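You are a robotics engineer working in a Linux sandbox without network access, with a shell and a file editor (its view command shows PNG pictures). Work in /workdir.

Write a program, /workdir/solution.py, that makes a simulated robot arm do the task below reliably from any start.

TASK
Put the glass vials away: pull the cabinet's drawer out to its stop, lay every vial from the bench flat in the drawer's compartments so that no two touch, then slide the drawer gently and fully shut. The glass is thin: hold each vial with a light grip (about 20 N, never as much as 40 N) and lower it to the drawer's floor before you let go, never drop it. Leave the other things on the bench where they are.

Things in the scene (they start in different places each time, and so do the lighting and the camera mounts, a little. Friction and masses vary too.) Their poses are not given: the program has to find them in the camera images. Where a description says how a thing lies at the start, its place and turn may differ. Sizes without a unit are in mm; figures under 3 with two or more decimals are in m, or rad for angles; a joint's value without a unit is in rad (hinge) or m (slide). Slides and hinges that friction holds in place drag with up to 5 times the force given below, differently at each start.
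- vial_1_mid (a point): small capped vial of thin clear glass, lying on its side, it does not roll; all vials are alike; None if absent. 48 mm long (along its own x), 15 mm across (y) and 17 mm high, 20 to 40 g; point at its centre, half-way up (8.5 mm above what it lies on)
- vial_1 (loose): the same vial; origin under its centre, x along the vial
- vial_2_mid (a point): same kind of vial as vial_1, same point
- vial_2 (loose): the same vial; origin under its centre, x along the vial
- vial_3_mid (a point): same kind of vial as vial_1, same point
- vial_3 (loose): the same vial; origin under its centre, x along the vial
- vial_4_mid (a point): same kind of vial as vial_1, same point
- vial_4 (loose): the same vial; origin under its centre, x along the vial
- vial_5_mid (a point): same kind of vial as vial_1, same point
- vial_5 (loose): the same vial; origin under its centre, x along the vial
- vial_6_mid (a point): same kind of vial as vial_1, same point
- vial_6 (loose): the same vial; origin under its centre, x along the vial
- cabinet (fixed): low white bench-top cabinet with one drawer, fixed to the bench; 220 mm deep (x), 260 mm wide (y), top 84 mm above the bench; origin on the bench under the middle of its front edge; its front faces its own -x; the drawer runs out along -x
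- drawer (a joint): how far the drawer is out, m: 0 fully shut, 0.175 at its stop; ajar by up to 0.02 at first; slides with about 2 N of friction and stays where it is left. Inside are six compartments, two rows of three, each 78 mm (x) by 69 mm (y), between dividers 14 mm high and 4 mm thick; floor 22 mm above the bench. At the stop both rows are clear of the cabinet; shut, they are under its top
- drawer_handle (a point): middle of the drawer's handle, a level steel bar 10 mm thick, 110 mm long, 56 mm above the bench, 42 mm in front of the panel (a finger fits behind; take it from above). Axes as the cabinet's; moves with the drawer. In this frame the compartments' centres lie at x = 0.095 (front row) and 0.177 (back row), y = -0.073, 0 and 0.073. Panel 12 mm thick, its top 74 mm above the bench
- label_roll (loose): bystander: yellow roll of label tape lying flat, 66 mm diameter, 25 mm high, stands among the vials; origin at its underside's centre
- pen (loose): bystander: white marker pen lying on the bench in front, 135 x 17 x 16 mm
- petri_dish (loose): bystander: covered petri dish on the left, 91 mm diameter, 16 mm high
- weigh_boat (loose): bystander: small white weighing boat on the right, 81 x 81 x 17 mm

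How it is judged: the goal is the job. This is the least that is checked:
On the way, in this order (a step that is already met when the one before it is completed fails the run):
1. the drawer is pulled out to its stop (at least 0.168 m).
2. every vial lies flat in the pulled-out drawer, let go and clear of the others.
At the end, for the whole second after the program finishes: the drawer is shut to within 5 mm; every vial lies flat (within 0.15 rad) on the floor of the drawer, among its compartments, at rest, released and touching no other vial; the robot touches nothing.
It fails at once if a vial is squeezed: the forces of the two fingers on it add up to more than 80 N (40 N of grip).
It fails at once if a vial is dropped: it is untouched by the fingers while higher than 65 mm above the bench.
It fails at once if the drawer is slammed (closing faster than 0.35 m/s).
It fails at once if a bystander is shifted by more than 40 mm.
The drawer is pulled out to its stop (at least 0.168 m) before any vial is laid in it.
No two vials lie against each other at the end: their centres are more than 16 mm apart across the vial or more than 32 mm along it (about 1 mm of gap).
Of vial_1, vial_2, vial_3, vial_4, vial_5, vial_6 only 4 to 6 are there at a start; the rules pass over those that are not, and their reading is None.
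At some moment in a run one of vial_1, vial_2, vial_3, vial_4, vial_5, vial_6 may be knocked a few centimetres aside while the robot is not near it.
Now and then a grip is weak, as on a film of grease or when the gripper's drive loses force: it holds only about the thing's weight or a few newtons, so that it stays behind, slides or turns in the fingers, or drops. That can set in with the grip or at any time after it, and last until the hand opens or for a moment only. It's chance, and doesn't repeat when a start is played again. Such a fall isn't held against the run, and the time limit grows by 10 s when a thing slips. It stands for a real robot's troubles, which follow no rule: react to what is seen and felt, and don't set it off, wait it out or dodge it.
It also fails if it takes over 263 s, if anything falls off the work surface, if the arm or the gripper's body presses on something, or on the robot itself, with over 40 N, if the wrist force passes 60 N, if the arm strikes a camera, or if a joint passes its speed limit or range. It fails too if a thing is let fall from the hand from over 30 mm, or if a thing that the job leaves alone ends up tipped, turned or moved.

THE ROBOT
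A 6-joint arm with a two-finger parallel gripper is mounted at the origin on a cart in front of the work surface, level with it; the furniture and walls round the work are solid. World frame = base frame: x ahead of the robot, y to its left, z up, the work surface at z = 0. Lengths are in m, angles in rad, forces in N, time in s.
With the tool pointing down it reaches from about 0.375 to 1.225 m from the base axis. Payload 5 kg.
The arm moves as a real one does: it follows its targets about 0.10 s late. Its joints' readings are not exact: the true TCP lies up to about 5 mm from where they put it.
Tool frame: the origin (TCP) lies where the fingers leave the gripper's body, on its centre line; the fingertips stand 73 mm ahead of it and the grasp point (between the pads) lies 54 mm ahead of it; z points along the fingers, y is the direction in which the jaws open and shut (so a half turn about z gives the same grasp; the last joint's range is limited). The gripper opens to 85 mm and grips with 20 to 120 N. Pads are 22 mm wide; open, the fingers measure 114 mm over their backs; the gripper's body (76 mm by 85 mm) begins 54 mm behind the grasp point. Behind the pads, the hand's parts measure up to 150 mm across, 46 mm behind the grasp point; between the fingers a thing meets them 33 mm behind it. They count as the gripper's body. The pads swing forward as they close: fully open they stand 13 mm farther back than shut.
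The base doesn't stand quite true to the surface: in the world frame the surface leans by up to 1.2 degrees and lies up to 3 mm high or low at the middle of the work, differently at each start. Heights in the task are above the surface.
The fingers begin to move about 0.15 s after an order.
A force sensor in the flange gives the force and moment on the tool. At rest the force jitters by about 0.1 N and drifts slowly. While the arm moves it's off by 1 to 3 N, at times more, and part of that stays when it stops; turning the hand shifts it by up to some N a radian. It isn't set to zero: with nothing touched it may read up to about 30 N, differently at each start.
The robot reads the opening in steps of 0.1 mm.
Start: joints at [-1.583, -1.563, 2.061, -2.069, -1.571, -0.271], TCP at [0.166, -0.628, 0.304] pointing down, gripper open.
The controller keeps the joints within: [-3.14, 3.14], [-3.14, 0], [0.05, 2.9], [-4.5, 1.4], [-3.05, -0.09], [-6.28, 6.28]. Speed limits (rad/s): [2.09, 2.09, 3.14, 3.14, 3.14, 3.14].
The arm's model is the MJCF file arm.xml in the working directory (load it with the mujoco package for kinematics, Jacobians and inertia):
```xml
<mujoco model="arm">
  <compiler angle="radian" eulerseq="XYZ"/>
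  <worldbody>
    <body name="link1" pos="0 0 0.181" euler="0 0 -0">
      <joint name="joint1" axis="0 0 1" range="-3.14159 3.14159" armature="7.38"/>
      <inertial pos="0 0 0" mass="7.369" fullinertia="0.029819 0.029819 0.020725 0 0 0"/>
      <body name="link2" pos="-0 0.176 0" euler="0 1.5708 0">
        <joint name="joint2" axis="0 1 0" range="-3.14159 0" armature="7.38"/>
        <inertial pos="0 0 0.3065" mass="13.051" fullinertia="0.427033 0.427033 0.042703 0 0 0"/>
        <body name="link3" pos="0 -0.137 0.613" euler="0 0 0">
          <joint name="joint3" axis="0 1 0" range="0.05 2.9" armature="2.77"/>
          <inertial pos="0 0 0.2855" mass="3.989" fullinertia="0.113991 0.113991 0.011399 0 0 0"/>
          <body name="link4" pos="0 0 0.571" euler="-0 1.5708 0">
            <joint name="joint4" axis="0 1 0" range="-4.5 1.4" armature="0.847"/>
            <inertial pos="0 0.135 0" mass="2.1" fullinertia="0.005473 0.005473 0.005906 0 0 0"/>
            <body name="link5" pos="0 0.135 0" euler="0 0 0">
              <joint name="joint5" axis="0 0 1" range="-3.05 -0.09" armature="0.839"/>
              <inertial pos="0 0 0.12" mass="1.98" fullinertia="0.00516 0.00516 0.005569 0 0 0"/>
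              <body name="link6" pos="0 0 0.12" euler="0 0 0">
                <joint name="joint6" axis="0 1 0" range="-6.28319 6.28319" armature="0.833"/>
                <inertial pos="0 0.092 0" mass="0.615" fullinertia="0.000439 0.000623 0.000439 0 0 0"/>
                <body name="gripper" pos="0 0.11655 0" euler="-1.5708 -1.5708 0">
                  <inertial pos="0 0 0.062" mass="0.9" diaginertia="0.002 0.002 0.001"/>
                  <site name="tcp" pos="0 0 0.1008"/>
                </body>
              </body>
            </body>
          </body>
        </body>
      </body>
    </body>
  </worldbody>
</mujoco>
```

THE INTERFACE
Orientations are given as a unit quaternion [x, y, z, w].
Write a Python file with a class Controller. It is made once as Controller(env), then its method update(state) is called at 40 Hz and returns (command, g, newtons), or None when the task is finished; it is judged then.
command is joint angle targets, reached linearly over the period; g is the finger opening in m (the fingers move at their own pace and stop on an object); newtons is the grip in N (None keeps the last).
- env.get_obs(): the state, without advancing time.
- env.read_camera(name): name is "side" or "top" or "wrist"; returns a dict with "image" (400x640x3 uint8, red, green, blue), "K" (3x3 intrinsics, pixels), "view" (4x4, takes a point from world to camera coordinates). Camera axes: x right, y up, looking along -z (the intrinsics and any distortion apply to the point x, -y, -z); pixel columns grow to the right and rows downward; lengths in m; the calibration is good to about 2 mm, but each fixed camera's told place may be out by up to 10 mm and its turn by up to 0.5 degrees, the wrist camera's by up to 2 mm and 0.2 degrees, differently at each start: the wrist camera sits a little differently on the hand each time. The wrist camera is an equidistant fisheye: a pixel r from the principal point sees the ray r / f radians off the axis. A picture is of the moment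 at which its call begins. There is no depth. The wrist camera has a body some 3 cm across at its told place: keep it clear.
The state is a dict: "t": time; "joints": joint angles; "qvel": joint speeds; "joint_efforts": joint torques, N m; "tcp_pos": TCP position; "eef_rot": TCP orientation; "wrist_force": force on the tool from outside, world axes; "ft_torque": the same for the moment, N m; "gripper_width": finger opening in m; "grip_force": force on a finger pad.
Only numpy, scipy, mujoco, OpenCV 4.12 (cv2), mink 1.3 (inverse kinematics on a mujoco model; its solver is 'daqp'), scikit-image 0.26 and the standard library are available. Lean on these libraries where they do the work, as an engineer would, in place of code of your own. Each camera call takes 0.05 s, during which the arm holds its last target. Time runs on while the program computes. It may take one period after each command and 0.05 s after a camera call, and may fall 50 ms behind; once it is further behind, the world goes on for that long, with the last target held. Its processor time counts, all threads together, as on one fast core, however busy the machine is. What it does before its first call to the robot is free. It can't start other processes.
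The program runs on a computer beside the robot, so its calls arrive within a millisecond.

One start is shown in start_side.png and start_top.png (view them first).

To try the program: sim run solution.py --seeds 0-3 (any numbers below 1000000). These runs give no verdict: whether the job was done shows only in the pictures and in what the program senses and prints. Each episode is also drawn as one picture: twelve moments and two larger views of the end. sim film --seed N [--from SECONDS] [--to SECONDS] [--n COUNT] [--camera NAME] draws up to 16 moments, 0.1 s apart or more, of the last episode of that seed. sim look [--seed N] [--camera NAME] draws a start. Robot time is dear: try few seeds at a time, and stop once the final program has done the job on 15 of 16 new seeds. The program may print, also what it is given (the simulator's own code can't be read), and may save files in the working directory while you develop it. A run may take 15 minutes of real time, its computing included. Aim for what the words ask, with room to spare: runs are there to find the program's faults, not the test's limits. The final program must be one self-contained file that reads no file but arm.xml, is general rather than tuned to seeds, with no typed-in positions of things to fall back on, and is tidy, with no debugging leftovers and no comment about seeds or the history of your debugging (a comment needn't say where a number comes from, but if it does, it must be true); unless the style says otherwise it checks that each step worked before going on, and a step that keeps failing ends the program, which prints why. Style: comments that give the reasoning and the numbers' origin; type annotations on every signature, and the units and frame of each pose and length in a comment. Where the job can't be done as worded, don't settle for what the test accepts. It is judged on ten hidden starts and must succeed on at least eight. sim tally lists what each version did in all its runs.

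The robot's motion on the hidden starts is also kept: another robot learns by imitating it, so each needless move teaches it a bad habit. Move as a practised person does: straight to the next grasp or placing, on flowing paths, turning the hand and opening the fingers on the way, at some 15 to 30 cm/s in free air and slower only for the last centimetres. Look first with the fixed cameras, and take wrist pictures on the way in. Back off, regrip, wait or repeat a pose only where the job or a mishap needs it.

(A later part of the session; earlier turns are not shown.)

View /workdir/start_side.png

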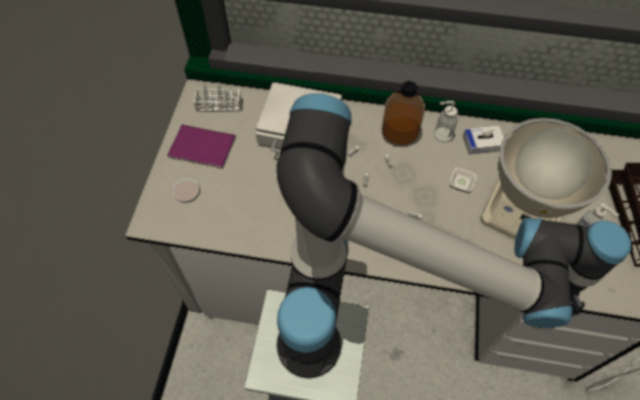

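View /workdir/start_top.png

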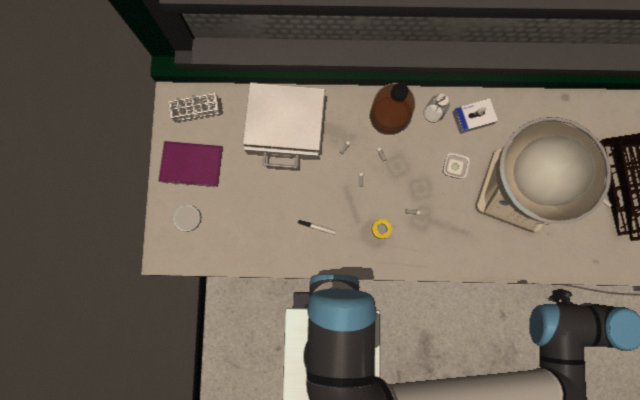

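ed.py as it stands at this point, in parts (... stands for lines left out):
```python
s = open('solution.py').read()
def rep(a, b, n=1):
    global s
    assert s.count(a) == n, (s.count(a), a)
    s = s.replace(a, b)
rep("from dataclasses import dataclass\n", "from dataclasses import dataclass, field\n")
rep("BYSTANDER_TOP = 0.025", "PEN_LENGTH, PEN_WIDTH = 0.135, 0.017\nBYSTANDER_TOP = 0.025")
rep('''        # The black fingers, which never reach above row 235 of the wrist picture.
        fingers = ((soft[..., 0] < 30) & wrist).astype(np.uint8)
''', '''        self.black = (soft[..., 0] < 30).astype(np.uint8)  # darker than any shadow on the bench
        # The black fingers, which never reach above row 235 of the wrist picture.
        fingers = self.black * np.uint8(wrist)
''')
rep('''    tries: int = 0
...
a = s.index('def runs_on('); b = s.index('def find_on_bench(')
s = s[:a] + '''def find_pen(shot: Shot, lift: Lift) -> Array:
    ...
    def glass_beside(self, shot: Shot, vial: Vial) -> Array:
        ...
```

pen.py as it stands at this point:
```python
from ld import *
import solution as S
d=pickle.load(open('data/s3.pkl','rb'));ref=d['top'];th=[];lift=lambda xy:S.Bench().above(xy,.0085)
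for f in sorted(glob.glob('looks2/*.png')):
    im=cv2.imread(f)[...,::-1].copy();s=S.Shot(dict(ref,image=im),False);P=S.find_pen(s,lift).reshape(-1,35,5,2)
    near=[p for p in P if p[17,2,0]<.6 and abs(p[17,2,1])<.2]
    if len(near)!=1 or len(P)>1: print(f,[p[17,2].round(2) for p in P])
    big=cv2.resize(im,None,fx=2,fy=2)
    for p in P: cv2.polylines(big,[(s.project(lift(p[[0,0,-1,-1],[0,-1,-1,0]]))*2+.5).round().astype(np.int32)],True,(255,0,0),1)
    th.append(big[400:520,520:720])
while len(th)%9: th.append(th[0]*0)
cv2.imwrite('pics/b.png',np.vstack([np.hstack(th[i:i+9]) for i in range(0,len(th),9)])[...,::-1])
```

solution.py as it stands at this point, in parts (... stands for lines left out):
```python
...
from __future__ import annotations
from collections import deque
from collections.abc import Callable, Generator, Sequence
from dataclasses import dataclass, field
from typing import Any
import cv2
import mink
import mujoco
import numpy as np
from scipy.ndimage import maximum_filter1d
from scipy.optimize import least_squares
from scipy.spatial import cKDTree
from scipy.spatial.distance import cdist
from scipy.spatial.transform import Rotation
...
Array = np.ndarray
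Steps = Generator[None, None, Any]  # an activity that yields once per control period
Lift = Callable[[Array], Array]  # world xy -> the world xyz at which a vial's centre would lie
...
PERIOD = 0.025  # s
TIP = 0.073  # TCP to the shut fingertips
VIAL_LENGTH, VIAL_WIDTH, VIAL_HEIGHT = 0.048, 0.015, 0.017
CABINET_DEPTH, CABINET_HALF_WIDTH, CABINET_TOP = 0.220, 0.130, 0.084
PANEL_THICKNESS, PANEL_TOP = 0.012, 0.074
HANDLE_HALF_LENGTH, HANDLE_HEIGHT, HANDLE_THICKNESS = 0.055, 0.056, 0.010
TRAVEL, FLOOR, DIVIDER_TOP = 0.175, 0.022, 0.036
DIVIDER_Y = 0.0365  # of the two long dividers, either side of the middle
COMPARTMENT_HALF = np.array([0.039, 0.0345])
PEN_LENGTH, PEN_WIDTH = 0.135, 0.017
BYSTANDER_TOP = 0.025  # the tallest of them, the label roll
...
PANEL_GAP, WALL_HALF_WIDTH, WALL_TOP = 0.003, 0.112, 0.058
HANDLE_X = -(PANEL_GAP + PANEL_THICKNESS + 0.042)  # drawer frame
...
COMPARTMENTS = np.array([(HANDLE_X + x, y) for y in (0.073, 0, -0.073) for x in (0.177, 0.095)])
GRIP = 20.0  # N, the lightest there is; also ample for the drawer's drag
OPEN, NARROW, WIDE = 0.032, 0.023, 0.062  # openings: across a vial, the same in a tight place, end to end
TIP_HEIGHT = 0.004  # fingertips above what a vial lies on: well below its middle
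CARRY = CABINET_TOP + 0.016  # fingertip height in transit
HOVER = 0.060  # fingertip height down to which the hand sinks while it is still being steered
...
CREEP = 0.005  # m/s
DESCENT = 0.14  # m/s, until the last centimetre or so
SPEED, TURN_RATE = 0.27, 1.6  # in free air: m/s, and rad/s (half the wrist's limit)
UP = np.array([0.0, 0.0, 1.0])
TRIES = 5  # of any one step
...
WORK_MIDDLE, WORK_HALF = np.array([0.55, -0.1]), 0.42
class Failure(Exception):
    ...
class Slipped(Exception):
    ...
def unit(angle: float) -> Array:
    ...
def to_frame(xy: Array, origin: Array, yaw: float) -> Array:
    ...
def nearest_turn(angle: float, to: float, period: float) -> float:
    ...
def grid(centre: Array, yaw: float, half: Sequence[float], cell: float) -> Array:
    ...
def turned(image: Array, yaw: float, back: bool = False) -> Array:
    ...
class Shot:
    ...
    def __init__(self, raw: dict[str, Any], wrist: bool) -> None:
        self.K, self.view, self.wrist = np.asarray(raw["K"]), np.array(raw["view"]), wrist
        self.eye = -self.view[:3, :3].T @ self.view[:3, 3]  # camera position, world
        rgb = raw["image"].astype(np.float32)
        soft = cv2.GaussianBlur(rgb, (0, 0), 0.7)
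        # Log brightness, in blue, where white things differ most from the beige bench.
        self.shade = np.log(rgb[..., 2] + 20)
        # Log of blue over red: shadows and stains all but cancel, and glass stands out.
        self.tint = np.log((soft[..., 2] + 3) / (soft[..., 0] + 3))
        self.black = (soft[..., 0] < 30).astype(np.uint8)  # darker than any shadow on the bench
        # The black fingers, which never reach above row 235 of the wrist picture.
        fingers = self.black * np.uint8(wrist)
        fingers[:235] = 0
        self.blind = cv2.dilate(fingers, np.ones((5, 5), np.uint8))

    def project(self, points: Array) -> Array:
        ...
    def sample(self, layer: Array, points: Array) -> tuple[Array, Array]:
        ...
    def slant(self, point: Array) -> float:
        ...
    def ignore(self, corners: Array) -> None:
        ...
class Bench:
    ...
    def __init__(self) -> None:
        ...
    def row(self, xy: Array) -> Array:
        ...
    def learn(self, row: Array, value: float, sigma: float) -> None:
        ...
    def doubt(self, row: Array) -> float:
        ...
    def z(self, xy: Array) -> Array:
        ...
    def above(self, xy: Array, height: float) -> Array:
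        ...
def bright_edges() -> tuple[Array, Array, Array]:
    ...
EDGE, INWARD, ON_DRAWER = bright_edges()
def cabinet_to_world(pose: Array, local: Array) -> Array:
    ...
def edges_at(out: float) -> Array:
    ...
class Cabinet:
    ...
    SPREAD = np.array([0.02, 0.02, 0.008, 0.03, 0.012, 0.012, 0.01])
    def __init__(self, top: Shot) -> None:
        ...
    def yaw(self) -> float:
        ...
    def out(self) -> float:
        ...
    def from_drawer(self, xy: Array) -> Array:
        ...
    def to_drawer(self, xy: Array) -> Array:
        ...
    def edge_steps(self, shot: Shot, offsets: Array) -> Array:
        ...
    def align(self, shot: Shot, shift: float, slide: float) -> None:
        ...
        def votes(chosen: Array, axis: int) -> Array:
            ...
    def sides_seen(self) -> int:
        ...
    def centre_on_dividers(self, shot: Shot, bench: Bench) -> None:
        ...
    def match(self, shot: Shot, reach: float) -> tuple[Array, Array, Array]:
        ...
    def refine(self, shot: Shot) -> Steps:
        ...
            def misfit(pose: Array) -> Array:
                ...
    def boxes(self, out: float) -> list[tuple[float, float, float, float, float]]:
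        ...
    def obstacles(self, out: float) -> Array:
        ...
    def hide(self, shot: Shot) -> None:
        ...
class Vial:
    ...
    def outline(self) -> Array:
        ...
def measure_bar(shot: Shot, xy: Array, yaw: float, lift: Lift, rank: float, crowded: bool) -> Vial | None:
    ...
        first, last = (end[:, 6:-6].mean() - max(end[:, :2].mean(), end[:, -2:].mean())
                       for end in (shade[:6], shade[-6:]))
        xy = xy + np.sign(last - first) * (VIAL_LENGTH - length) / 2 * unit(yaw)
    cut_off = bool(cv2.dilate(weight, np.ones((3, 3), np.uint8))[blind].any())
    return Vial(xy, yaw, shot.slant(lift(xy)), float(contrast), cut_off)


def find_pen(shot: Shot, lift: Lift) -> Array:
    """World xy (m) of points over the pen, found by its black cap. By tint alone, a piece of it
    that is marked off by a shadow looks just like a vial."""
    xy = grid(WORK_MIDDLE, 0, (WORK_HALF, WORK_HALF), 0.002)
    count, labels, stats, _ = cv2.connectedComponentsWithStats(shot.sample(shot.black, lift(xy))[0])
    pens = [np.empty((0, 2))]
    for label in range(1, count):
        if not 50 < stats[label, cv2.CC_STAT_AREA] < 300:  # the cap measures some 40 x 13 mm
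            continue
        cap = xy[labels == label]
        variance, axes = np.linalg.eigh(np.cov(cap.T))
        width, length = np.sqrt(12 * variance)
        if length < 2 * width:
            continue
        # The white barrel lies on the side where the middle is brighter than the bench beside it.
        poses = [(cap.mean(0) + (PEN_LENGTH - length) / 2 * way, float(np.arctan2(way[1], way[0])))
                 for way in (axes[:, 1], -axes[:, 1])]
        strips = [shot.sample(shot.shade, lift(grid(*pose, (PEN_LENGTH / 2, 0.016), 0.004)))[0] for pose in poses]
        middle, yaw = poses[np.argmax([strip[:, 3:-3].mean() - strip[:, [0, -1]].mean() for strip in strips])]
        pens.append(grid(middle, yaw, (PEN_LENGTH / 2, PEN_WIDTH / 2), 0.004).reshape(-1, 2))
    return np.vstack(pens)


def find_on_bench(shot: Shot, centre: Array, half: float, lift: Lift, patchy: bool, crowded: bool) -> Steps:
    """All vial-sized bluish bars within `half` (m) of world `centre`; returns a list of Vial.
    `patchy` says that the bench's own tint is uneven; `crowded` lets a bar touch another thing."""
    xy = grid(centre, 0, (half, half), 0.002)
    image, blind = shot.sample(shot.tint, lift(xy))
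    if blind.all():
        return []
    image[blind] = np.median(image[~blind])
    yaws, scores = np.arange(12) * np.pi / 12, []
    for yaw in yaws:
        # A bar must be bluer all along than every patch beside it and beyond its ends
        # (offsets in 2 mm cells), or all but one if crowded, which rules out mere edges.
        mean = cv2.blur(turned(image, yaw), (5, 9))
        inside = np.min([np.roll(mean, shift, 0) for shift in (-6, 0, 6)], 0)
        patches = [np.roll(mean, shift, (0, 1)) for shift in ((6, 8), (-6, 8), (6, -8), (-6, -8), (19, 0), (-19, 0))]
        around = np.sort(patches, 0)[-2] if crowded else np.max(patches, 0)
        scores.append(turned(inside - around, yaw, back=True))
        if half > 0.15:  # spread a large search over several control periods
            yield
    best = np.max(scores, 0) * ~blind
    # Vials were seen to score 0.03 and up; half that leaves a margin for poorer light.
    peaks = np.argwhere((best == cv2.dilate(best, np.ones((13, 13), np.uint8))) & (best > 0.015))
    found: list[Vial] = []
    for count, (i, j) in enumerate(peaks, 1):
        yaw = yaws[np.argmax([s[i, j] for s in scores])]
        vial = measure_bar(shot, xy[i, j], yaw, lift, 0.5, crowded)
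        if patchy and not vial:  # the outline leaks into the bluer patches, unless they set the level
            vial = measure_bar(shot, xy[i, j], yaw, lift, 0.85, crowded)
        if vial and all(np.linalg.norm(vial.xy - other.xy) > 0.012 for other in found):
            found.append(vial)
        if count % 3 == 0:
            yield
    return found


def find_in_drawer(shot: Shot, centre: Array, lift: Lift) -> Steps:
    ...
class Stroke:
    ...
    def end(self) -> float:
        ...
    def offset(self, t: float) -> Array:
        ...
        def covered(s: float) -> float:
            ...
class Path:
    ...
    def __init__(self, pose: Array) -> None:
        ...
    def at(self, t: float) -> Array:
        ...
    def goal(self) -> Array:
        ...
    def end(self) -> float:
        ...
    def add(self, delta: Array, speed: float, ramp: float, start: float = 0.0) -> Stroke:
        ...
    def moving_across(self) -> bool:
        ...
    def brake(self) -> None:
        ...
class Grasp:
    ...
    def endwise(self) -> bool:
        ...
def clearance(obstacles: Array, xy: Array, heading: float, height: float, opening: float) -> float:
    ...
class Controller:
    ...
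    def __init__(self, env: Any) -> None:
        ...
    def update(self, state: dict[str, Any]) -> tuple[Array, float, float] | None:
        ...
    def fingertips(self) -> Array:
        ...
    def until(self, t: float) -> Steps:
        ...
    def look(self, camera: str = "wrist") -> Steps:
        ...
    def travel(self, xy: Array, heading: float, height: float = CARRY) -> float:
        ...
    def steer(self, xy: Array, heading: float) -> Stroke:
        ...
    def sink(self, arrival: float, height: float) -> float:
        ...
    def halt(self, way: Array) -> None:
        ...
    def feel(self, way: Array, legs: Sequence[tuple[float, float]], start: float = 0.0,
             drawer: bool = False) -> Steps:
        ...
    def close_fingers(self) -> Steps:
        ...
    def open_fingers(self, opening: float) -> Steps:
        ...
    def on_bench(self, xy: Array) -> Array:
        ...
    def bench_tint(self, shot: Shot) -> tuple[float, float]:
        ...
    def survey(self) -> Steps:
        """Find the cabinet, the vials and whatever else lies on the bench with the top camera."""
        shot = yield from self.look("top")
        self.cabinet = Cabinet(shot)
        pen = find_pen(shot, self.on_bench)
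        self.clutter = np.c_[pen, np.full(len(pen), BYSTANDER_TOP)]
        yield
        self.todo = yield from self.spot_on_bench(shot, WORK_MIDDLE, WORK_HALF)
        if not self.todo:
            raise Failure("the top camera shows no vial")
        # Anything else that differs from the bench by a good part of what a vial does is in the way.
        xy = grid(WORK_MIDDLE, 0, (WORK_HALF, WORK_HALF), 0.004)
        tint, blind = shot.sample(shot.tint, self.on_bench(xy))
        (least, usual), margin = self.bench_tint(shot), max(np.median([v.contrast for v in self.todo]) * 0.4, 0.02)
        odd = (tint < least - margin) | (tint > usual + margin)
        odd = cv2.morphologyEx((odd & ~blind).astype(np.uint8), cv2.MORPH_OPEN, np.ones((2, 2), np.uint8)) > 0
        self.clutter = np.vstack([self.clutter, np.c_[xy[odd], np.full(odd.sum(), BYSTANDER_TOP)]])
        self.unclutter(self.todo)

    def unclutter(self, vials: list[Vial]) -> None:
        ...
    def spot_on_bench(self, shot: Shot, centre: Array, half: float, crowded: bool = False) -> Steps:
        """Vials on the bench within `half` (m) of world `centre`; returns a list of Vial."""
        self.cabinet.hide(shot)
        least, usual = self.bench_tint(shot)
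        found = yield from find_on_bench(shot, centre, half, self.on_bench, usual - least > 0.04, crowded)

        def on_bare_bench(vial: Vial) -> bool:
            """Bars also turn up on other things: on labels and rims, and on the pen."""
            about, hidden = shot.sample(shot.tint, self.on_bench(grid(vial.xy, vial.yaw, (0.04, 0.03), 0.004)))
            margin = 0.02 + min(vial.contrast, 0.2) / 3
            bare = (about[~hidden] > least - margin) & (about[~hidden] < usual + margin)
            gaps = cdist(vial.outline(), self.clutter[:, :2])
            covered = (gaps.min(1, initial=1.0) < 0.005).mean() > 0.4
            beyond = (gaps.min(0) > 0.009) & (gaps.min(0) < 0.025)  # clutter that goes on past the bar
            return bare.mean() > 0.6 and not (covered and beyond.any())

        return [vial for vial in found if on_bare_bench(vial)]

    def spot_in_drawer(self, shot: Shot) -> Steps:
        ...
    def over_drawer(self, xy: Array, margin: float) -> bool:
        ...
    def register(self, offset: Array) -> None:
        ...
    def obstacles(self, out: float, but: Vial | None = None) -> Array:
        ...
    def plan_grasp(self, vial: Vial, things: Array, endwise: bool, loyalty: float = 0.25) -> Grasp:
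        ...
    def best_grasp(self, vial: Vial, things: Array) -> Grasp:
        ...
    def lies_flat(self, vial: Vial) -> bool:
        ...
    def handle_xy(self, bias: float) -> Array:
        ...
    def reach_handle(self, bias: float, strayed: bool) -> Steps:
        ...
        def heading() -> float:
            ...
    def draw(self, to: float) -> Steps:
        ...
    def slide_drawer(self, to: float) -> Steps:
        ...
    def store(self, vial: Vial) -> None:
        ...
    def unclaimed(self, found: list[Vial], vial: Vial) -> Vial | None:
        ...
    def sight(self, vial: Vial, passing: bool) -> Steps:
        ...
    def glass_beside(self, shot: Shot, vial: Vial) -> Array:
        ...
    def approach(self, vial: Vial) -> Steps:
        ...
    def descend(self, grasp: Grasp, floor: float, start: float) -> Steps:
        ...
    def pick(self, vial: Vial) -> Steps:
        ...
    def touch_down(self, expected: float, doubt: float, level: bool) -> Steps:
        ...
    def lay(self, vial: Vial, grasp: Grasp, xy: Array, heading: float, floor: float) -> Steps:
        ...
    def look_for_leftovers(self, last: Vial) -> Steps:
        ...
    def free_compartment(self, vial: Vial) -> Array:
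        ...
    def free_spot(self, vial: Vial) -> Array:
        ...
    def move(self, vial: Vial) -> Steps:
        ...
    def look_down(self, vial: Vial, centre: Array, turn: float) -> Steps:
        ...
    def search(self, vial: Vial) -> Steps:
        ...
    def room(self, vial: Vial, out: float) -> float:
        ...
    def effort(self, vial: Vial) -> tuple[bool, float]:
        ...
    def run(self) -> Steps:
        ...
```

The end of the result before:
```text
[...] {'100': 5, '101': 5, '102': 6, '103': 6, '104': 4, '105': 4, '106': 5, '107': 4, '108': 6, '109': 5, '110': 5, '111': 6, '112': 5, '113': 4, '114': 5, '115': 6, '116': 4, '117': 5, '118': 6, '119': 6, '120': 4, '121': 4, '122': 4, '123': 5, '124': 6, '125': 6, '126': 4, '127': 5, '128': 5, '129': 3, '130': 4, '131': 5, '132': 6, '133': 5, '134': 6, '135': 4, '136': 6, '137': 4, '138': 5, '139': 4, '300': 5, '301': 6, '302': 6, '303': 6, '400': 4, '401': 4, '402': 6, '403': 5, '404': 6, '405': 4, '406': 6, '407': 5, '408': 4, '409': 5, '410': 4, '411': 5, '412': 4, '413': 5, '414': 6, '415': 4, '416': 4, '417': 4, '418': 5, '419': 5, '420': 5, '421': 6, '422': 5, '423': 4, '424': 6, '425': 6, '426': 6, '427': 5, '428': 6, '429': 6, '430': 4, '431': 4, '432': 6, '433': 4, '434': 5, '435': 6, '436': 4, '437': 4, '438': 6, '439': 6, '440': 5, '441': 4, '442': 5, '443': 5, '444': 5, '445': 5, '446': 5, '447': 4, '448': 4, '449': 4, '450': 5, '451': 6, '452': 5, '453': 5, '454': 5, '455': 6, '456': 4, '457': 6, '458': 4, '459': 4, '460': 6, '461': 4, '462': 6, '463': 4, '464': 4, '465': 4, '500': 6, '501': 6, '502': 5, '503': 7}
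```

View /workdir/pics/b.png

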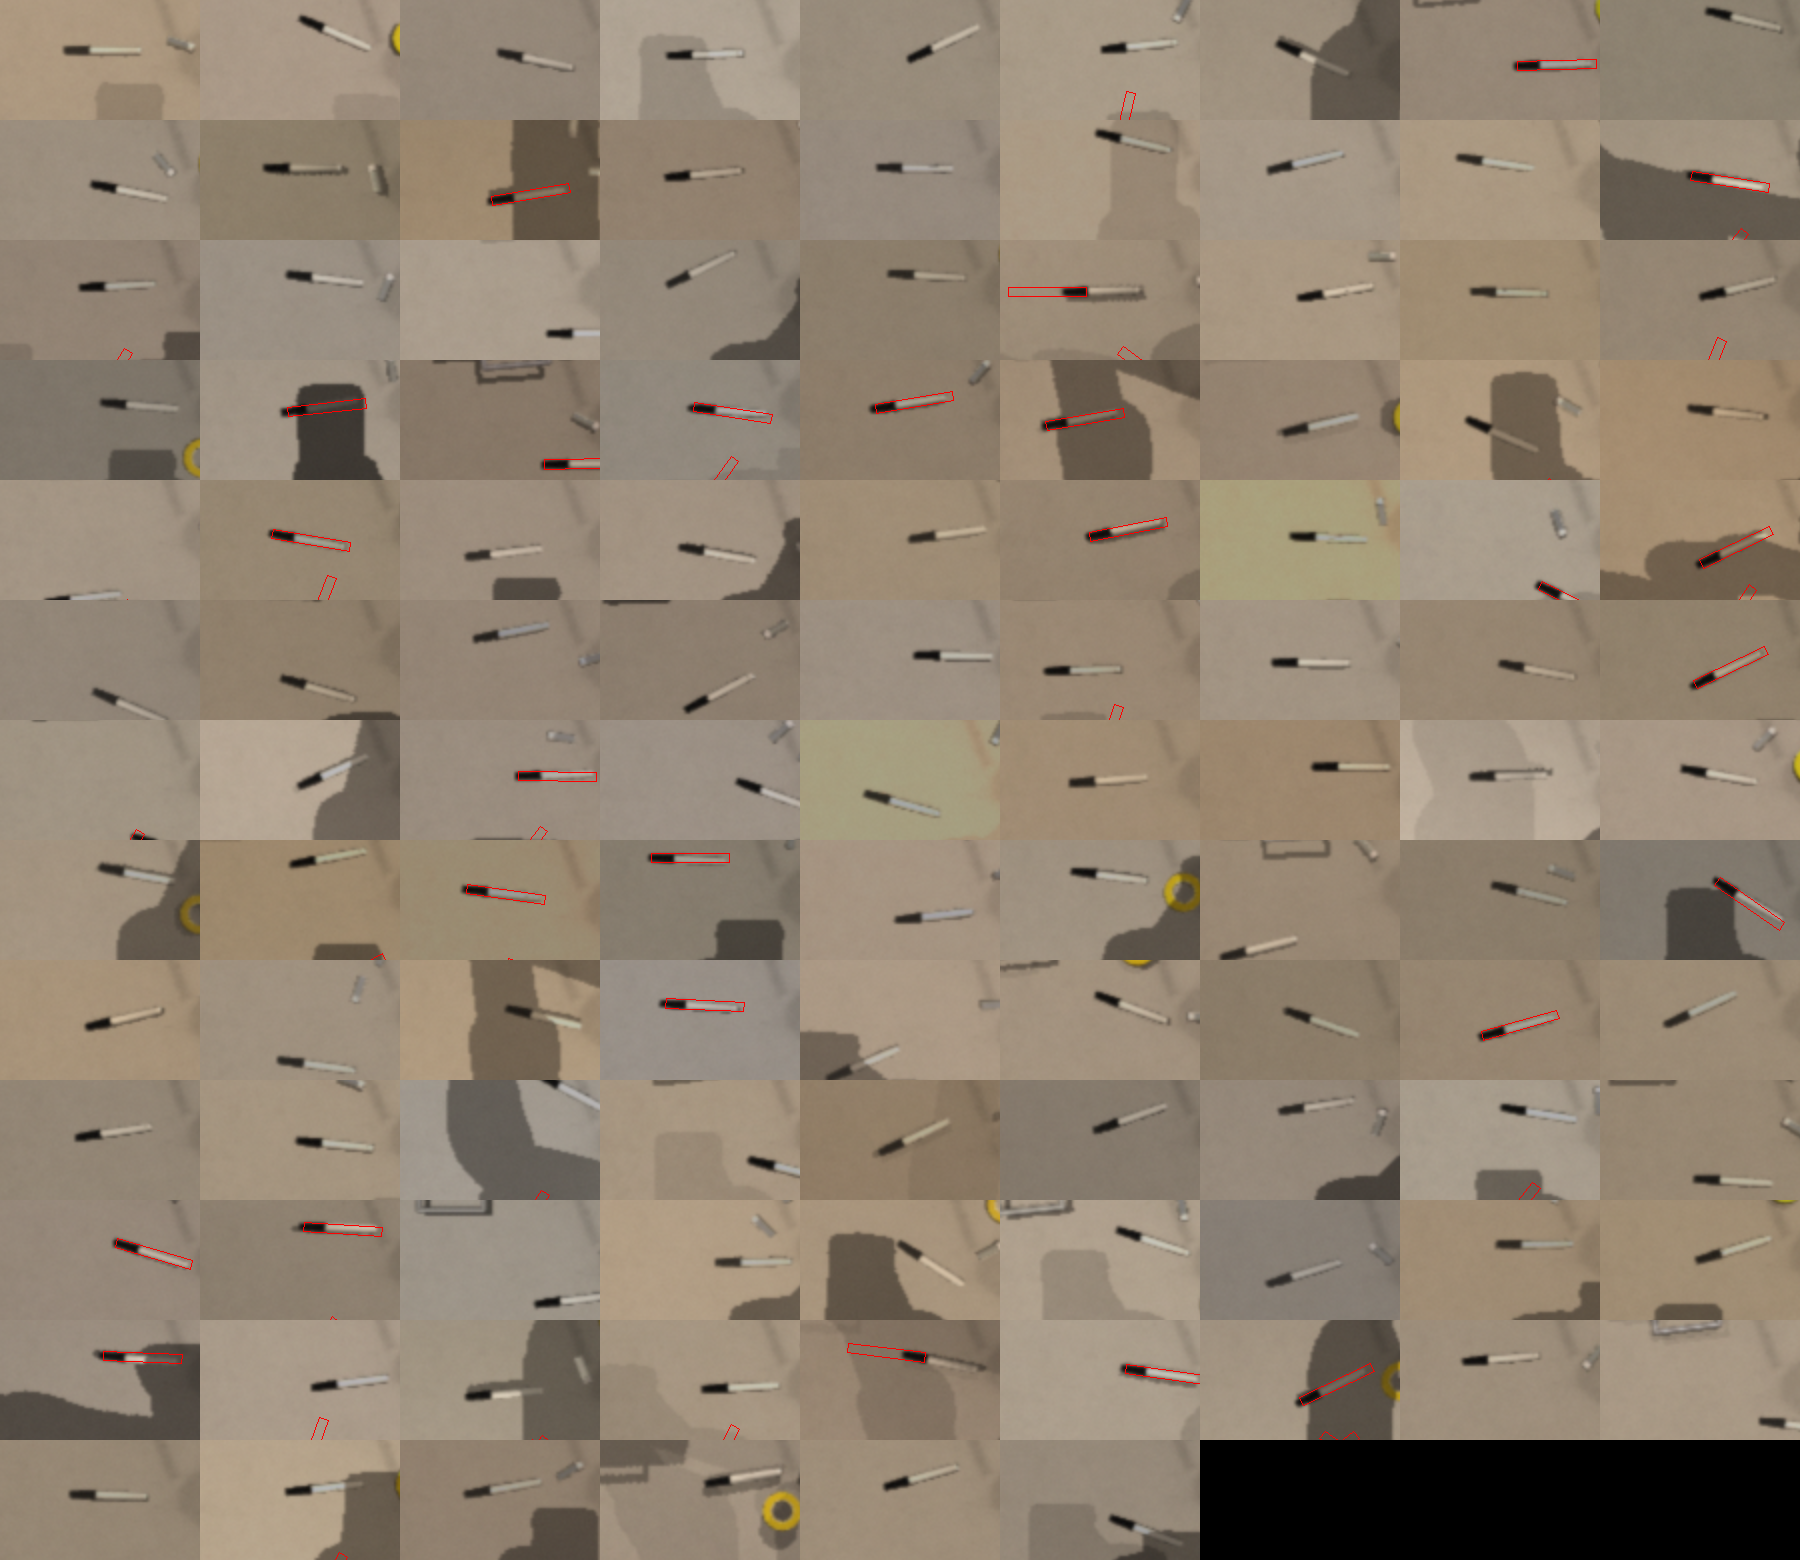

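```bash
cd /workdir && cat > ed.py <<'EOF'
s = open('solution.py').read()
def rep(a, b, n=1):
    global s
    assert s.count(a) == n, (s.count(a), a)
    s = s.replace(a, b)
rep('''        self.black = (soft[..., 0] < 30).astype(np.uint8)  # darker than any shadow on the bench
''', '')
rep("fingers = self.black * np.uint8(wrist)", "fingers = ((soft[..., 0] < 30) & wrist).astype(np.uint8)")
a = s.index('def find_pen('); b = s.index('def find_on_bench(')
s = s[:a] + '''def find_pen(shot: Shot, lift: Lift) -> Array:
    """World xy (m) of points over the pen, found by its black cap. By tint alone, a piece of it
    that is marked off by a shadow looks just like a vial."""
    xy = grid(WORK_MIDDLE, 0, (WORK_HALF, WORK_HALF), 0.002)
    shade, _ = shot.sample(shot.shade, lift(xy))
    # Black, and narrower than 26 mm: the arm's shadow can be nearly as dark, but it is broad.
    narrow = cv2.morphologyEx(shade, cv2.MORPH_BLACKHAT, np.ones((13, 13), np.uint8)) > 0.25
    black = narrow & (shade < np.median(shade) - 0.6)
    count, labels, stats, _ = cv2.connectedComponentsWithStats(black.astype(np.uint8))
    best, pen = 0.0, np.empty((0, 2))
    for label in range(1, count):
        if not 40 < stats[label, cv2.CC_STAT_AREA] < 300:  # the cap measures some 45 x 15 mm
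            continue
        cap = xy[labels == label]
        variance, axes = np.linalg.eigh(np.cov(cap.T))
        width, length = np.sqrt(12 * variance)
        for way in (axes[:, 1], -axes[:, 1]) if length > 1.8 * width else ():
            # The white barrel is bluer than the bench on both its sides, and the bench is even.
            middle, yaw = cap.mean(0) + (PEN_LENGTH - length) / 2 * way, float(np.arctan2(way[1], way[0]))
            tint, _ = shot.sample(shot.tint, lift(grid(middle + 0.024 * way, yaw, (0.036, 0.024), 0.004)))
            sides = tint[:, [0, -1]]
            score = np.median(tint[:, 5:-5].max(1) - sides.max(1)) - sides.std()
            if score > best:
                best, pen = score, grid(middle, yaw, (PEN_LENGTH / 2, PEN_WIDTH / 2), 0.004).reshape(-1, 2)
    return pen


''' + s[b:]
open('solution.py', 'w').write(s)
EOF
python ed.py; python pen.py; python lay2.py 'looks2/*.png' | tail -1
```

View /workdir/pics/b.png

```text
looks2/106.png [array([0.96, 0.1 ])]
looks2/110.png [array([ 0.95, -0.2 ])]
looks2/111.png [array([0.62, 0.1 ])]
looks2/112.png [array([ 0.97, -0.5 ])]
looks2/115.png [array([ 0.97, -0.25])]
looks2/118.png [array([ 0.96, -0.12])]
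looks2/129.png [array([ 0.95, -0.33])]
looks2/132.png [array([0.64, 0.1 ])]
looks2/134.png [array([ 0.97, -0.41])]
looks2/136.png [array([ 0.97, -0.22])]
looks2/403.png [array([ 0.96, -0.21])]
looks2/406.png [array([ 0.97, -0.19])]
looks2/407.png [array([0.97, 0.03])]
looks2/415.png [array([ 0.97, -0.13])]
looks2/416.png [array([ 0.95, -0.19])]
looks2/427.png [array([ 0.96, -0.43])]
looks2/428.png [array([ 0.97, -0.14])]
looks2/435.png [array([0.95, 0.29])]
looks2/447.png [array([ 0.96, -0.46])]
looks2/455.png [array([0.66, 0.25])]
looks2/461.png [array([0.63, 0.23])]
looks2/503.png [array([ 0.55, -0.5 ])]
{'100': 5, '101': 5, '102': 6, '103': 6, '104': 4, '105': 4, '106': 5, '107': 4, '108': 6, '109': 5, '110': 5, '111': 6, '112': 5, '113': 4, '114': 5, '115': 6, '116': 4, '117': 5, '118': 6, '119': 6, '120': 4, '121': 4, '122': 4, '123': 5, '124': 6, '125': 6, '126': 4, '127': 5, '128': 5, '129': 3, '130': 4, '131': 5, '132': 6, '133': 5, '134': 6, '135': 4, '136': 6, '137': 4, '138': 5, '139': 4, '300': 5, '301': 6, '302': 6, '303': 6, '400': 5, '401': 4, '402': 6, '403': 5, '404': 6, '405': 4, '406': 6, '407': 5, '408': 4, '409': 5, '410': 4, '411': 5, '412': 4, '413': 5, '414': 6, '415': 4, '416': 4, '417': 4, '418': 5, '419': 5, '420': 5, '421': 6, '422': 5, '423': 4, '424': 6, '425': 6, '426': 6, '427': 5, '428': 6, '429': 6, '430': 4, '431': 4, '432': 6, '433': 4, '434': 5, '435': 6, '436': 4, '437': 4, '438': 6, '439': 6, '440': 5, '441': 4, '442': 5, '443': 5, '444': 5, '445': 5, '446': 5, '447': 4, '448': 4, '449': 4, '450': 5, '451': 6, '452': 5, '453': 5, '454': 5, '455': 6, '456': 4, '457': 6, '458': 4, '459': 4, '460': 6, '461': 4, '462': 6, '463': 4, '464': 4, '465': 4, '500': 6, '501': 6, '502': 5, '503': 7}
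```

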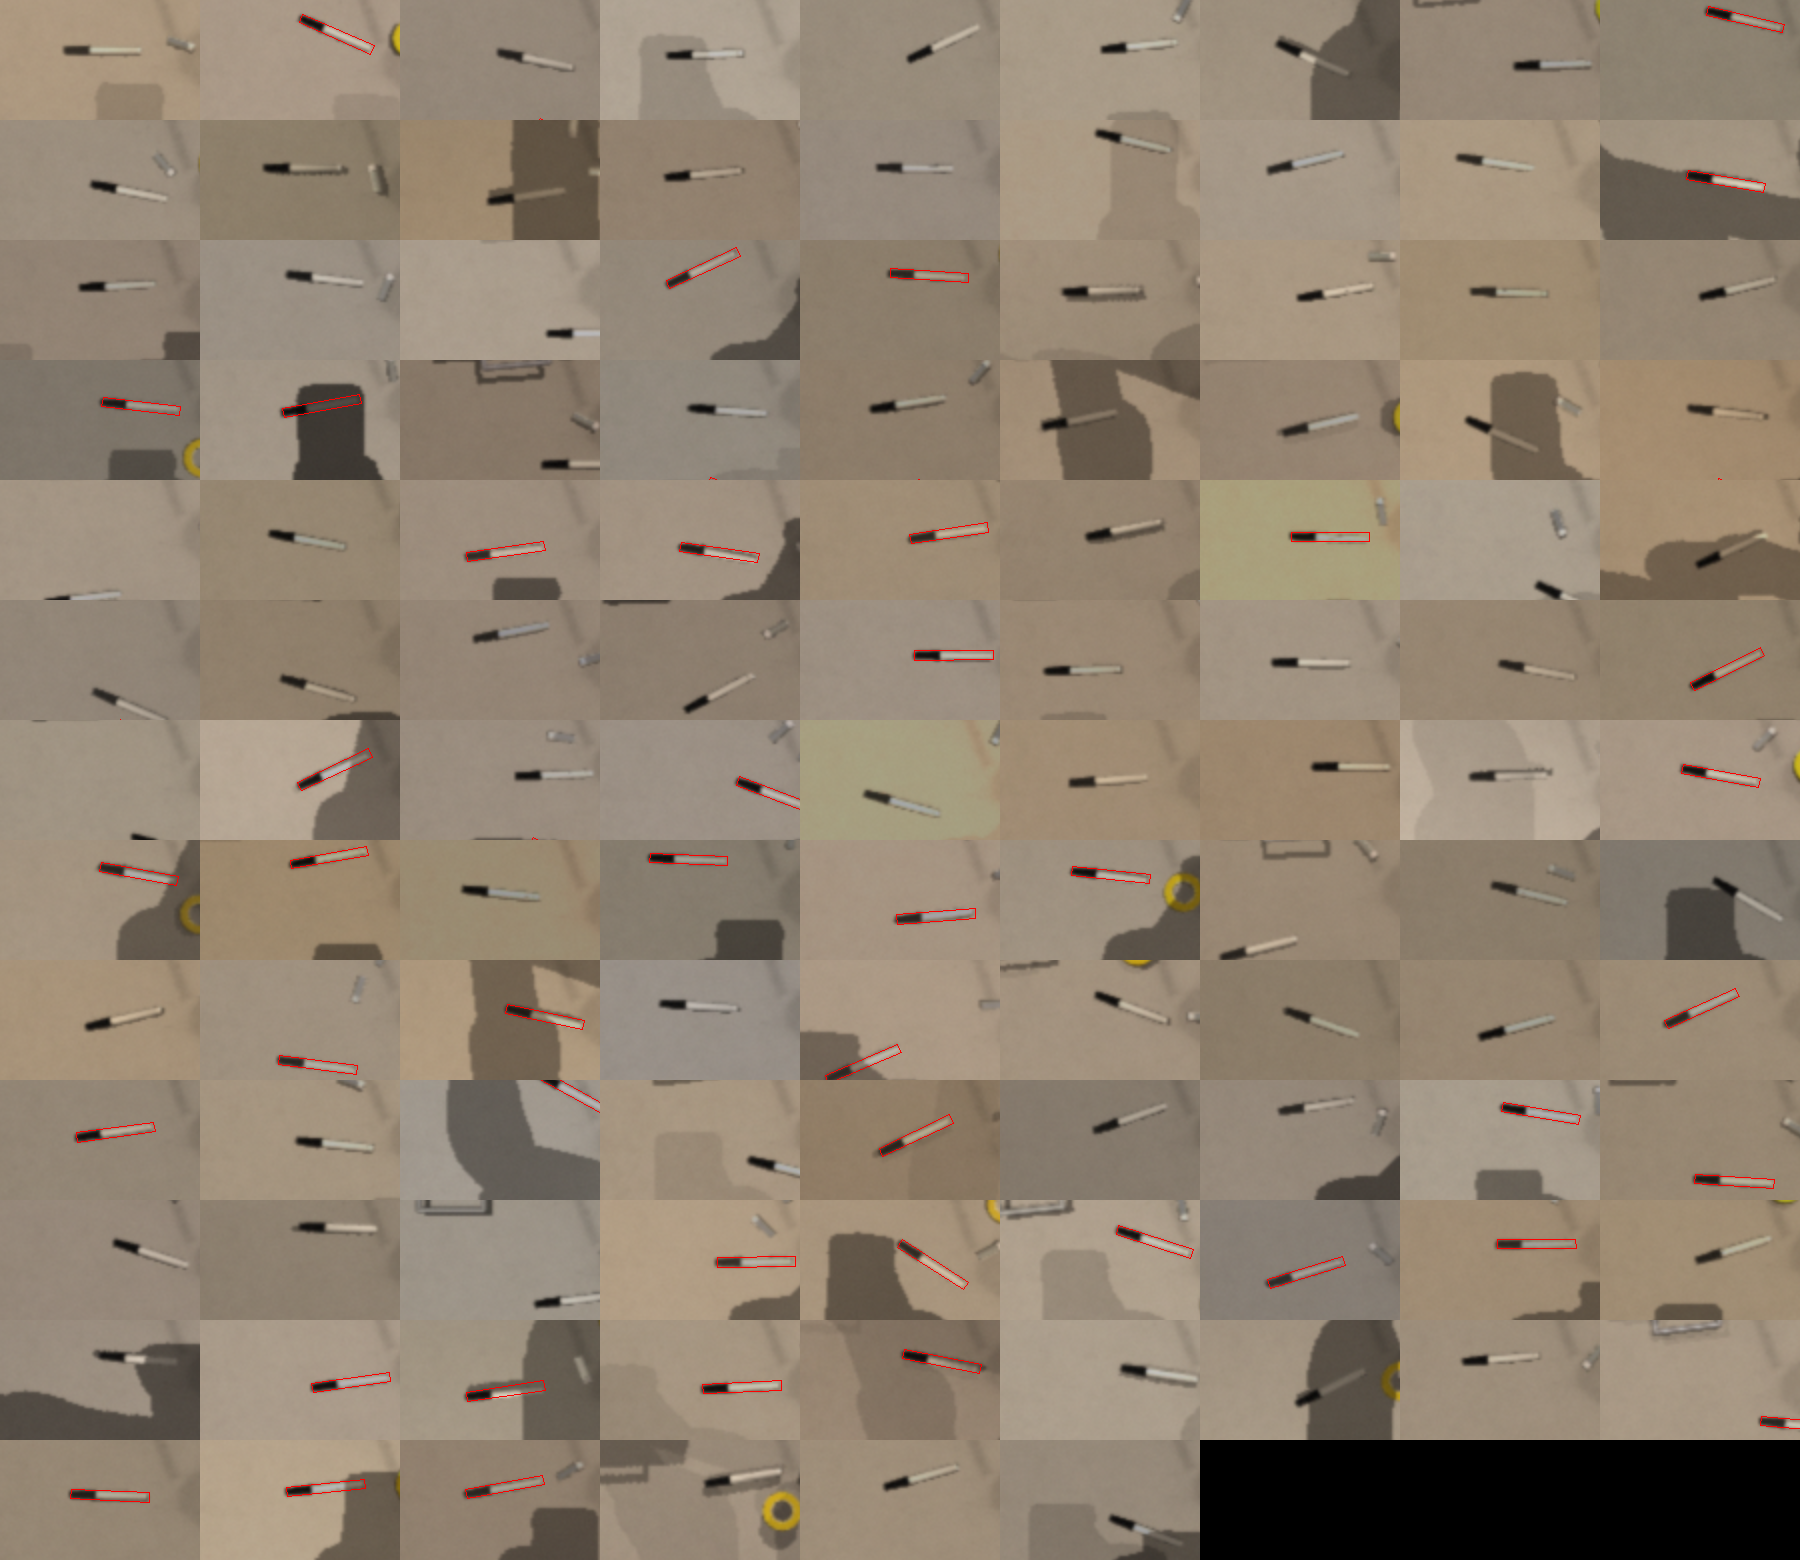

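```bash
cd /workdir && cat > ed.py <<'EOF'
s = open('solution.py').read()
def rep(a, b, n=1):
    global s
    assert s.count(a) == n, (s.count(a), a)
    s = s.replace(a, b)
rep('''def find_pen(shot: Shot, lift: Lift) -> Array:
    """World xy (m) of points over the pen, found by its black cap. By tint alone, a piece of it
    that is marked off by a shadow looks just like a vial."""''', '''def find_pen(shot: Shot, lift: Lift, bench_tint: float) -> Array:
    """World xy (m) of points over the pen, found by its black cap. By tint alone, a piece of it
    that is marked off by a shadow looks just like a vial."""''')
a = s.index("            # The white barrel is bluer"); b = s.index("            if score > best:")
s = s[:a] + '''            # The white barrel is bluer than what lies on both its sides, and that is bare bench.
            middle, yaw = cap.mean(0) + (PEN_LENGTH - length) / 2 * way, float(np.arctan2(way[1], way[0]))
            tint, blind = shot.sample(shot.tint, lift(grid(middle, yaw, (0.06, 0.024), 0.004)))
            sides = tint[:, [0, -1]]
            ridge = np.median((tint[:, 5:-5].max(1) - sides.max(1))[12:])
            score = min(ridge, 0.04) - np.abs(sides - bench_tint).mean() - blind.mean()
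''' + s[b:]
rep("best, pen = 0.0, np.empty((0, 2))", "best, pen = -0.04, np.empty((0, 2))")
rep('''        pen = find_pen(shot, self.on_bench)
''', '''        self.cabinet.hide(shot)
        least, usual = self.bench_tint(shot)
        pen = find_pen(shot, self.on_bench, usual)
''')
rep("(least, usual), margin = self.bench_tint(shot), max(", "margin = max(")
open('solution.py', 'w').write(s)
s=open('pen.py').read().replace("P=S.find_pen(s,lift)","S.Cabinet(s).hide(s);P=S.find_pen(s,lift,np.median(s.sample(s.tint,lift(S.grid(S.WORK_MIDDLE,0,(.25,.25),.01)))[0]))").replace("p[17,2,0]<.6","0.3<p[17,2,0]<.6");open('pen.py','w').write(s)
EOF
python ed.py; python pen.py; python lay2.py 'looks2/*.png' | tail -1
```

View /workdir/pics/b.png

```text
{'100': 5, '101': 5, '102': 6, '103': 6, '104': 4, '105': 4, '106': 5, '107': 4, '108': 6, '109': 5, '110': 5, '111': 6, '112': 5, '113': 4, '114': 5, '115': 6, '116': 4, '117': 5, '118': 6, '119': 6, '120': 4, '121': 4, '122': 4, '123': 5, '124': 6, '125': 6, '126': 4, '127': 5, '128': 5, '129': 3, '130': 4, '131': 5, '132': 6, '133': 5, '134': 6, '135': 4, '136': 6, '137': 4, '138': 5, '139': 4, '300': 5, '301': 6, '302': 6, '303': 6, '400': 4, '401': 4, '402': 6, '403': 5, '404': 6, '405': 4, '406': 6, '407': 5, '408': 4, '409': 5, '410': 4, '411': 5, '412': 4, '413': 5, '414': 6, '415': 4, '416': 4, '417': 4, '418': 5, '419': 5, '420': 5, '421': 6, '422': 5, '423': 4, '424': 6, '425': 6, '426': 6, '427': 5, '428': 6, '429': 6, '430': 4, '431': 4, '432': 6, '433': 4, '434': 5, '435': 6, '436': 4, '437': 4, '438': 6, '439': 6, '440': 5, '441': 4, '442': 5, '443': 5, '444': 5, '445': 5, '446': 5, '447': 4, '448': 4, '449': 4, '450': 5, '451': 6, '452': 5, '453': 5, '454': 5, '455': 6, '456': 4, '457': 6, '458': 4, '459': 4, '460': 6, '461': 4, '462': 6, '463': 4, '464': 4, '465': 4, '500': 6, '501': 6, '502': 5, '503': 6}
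```

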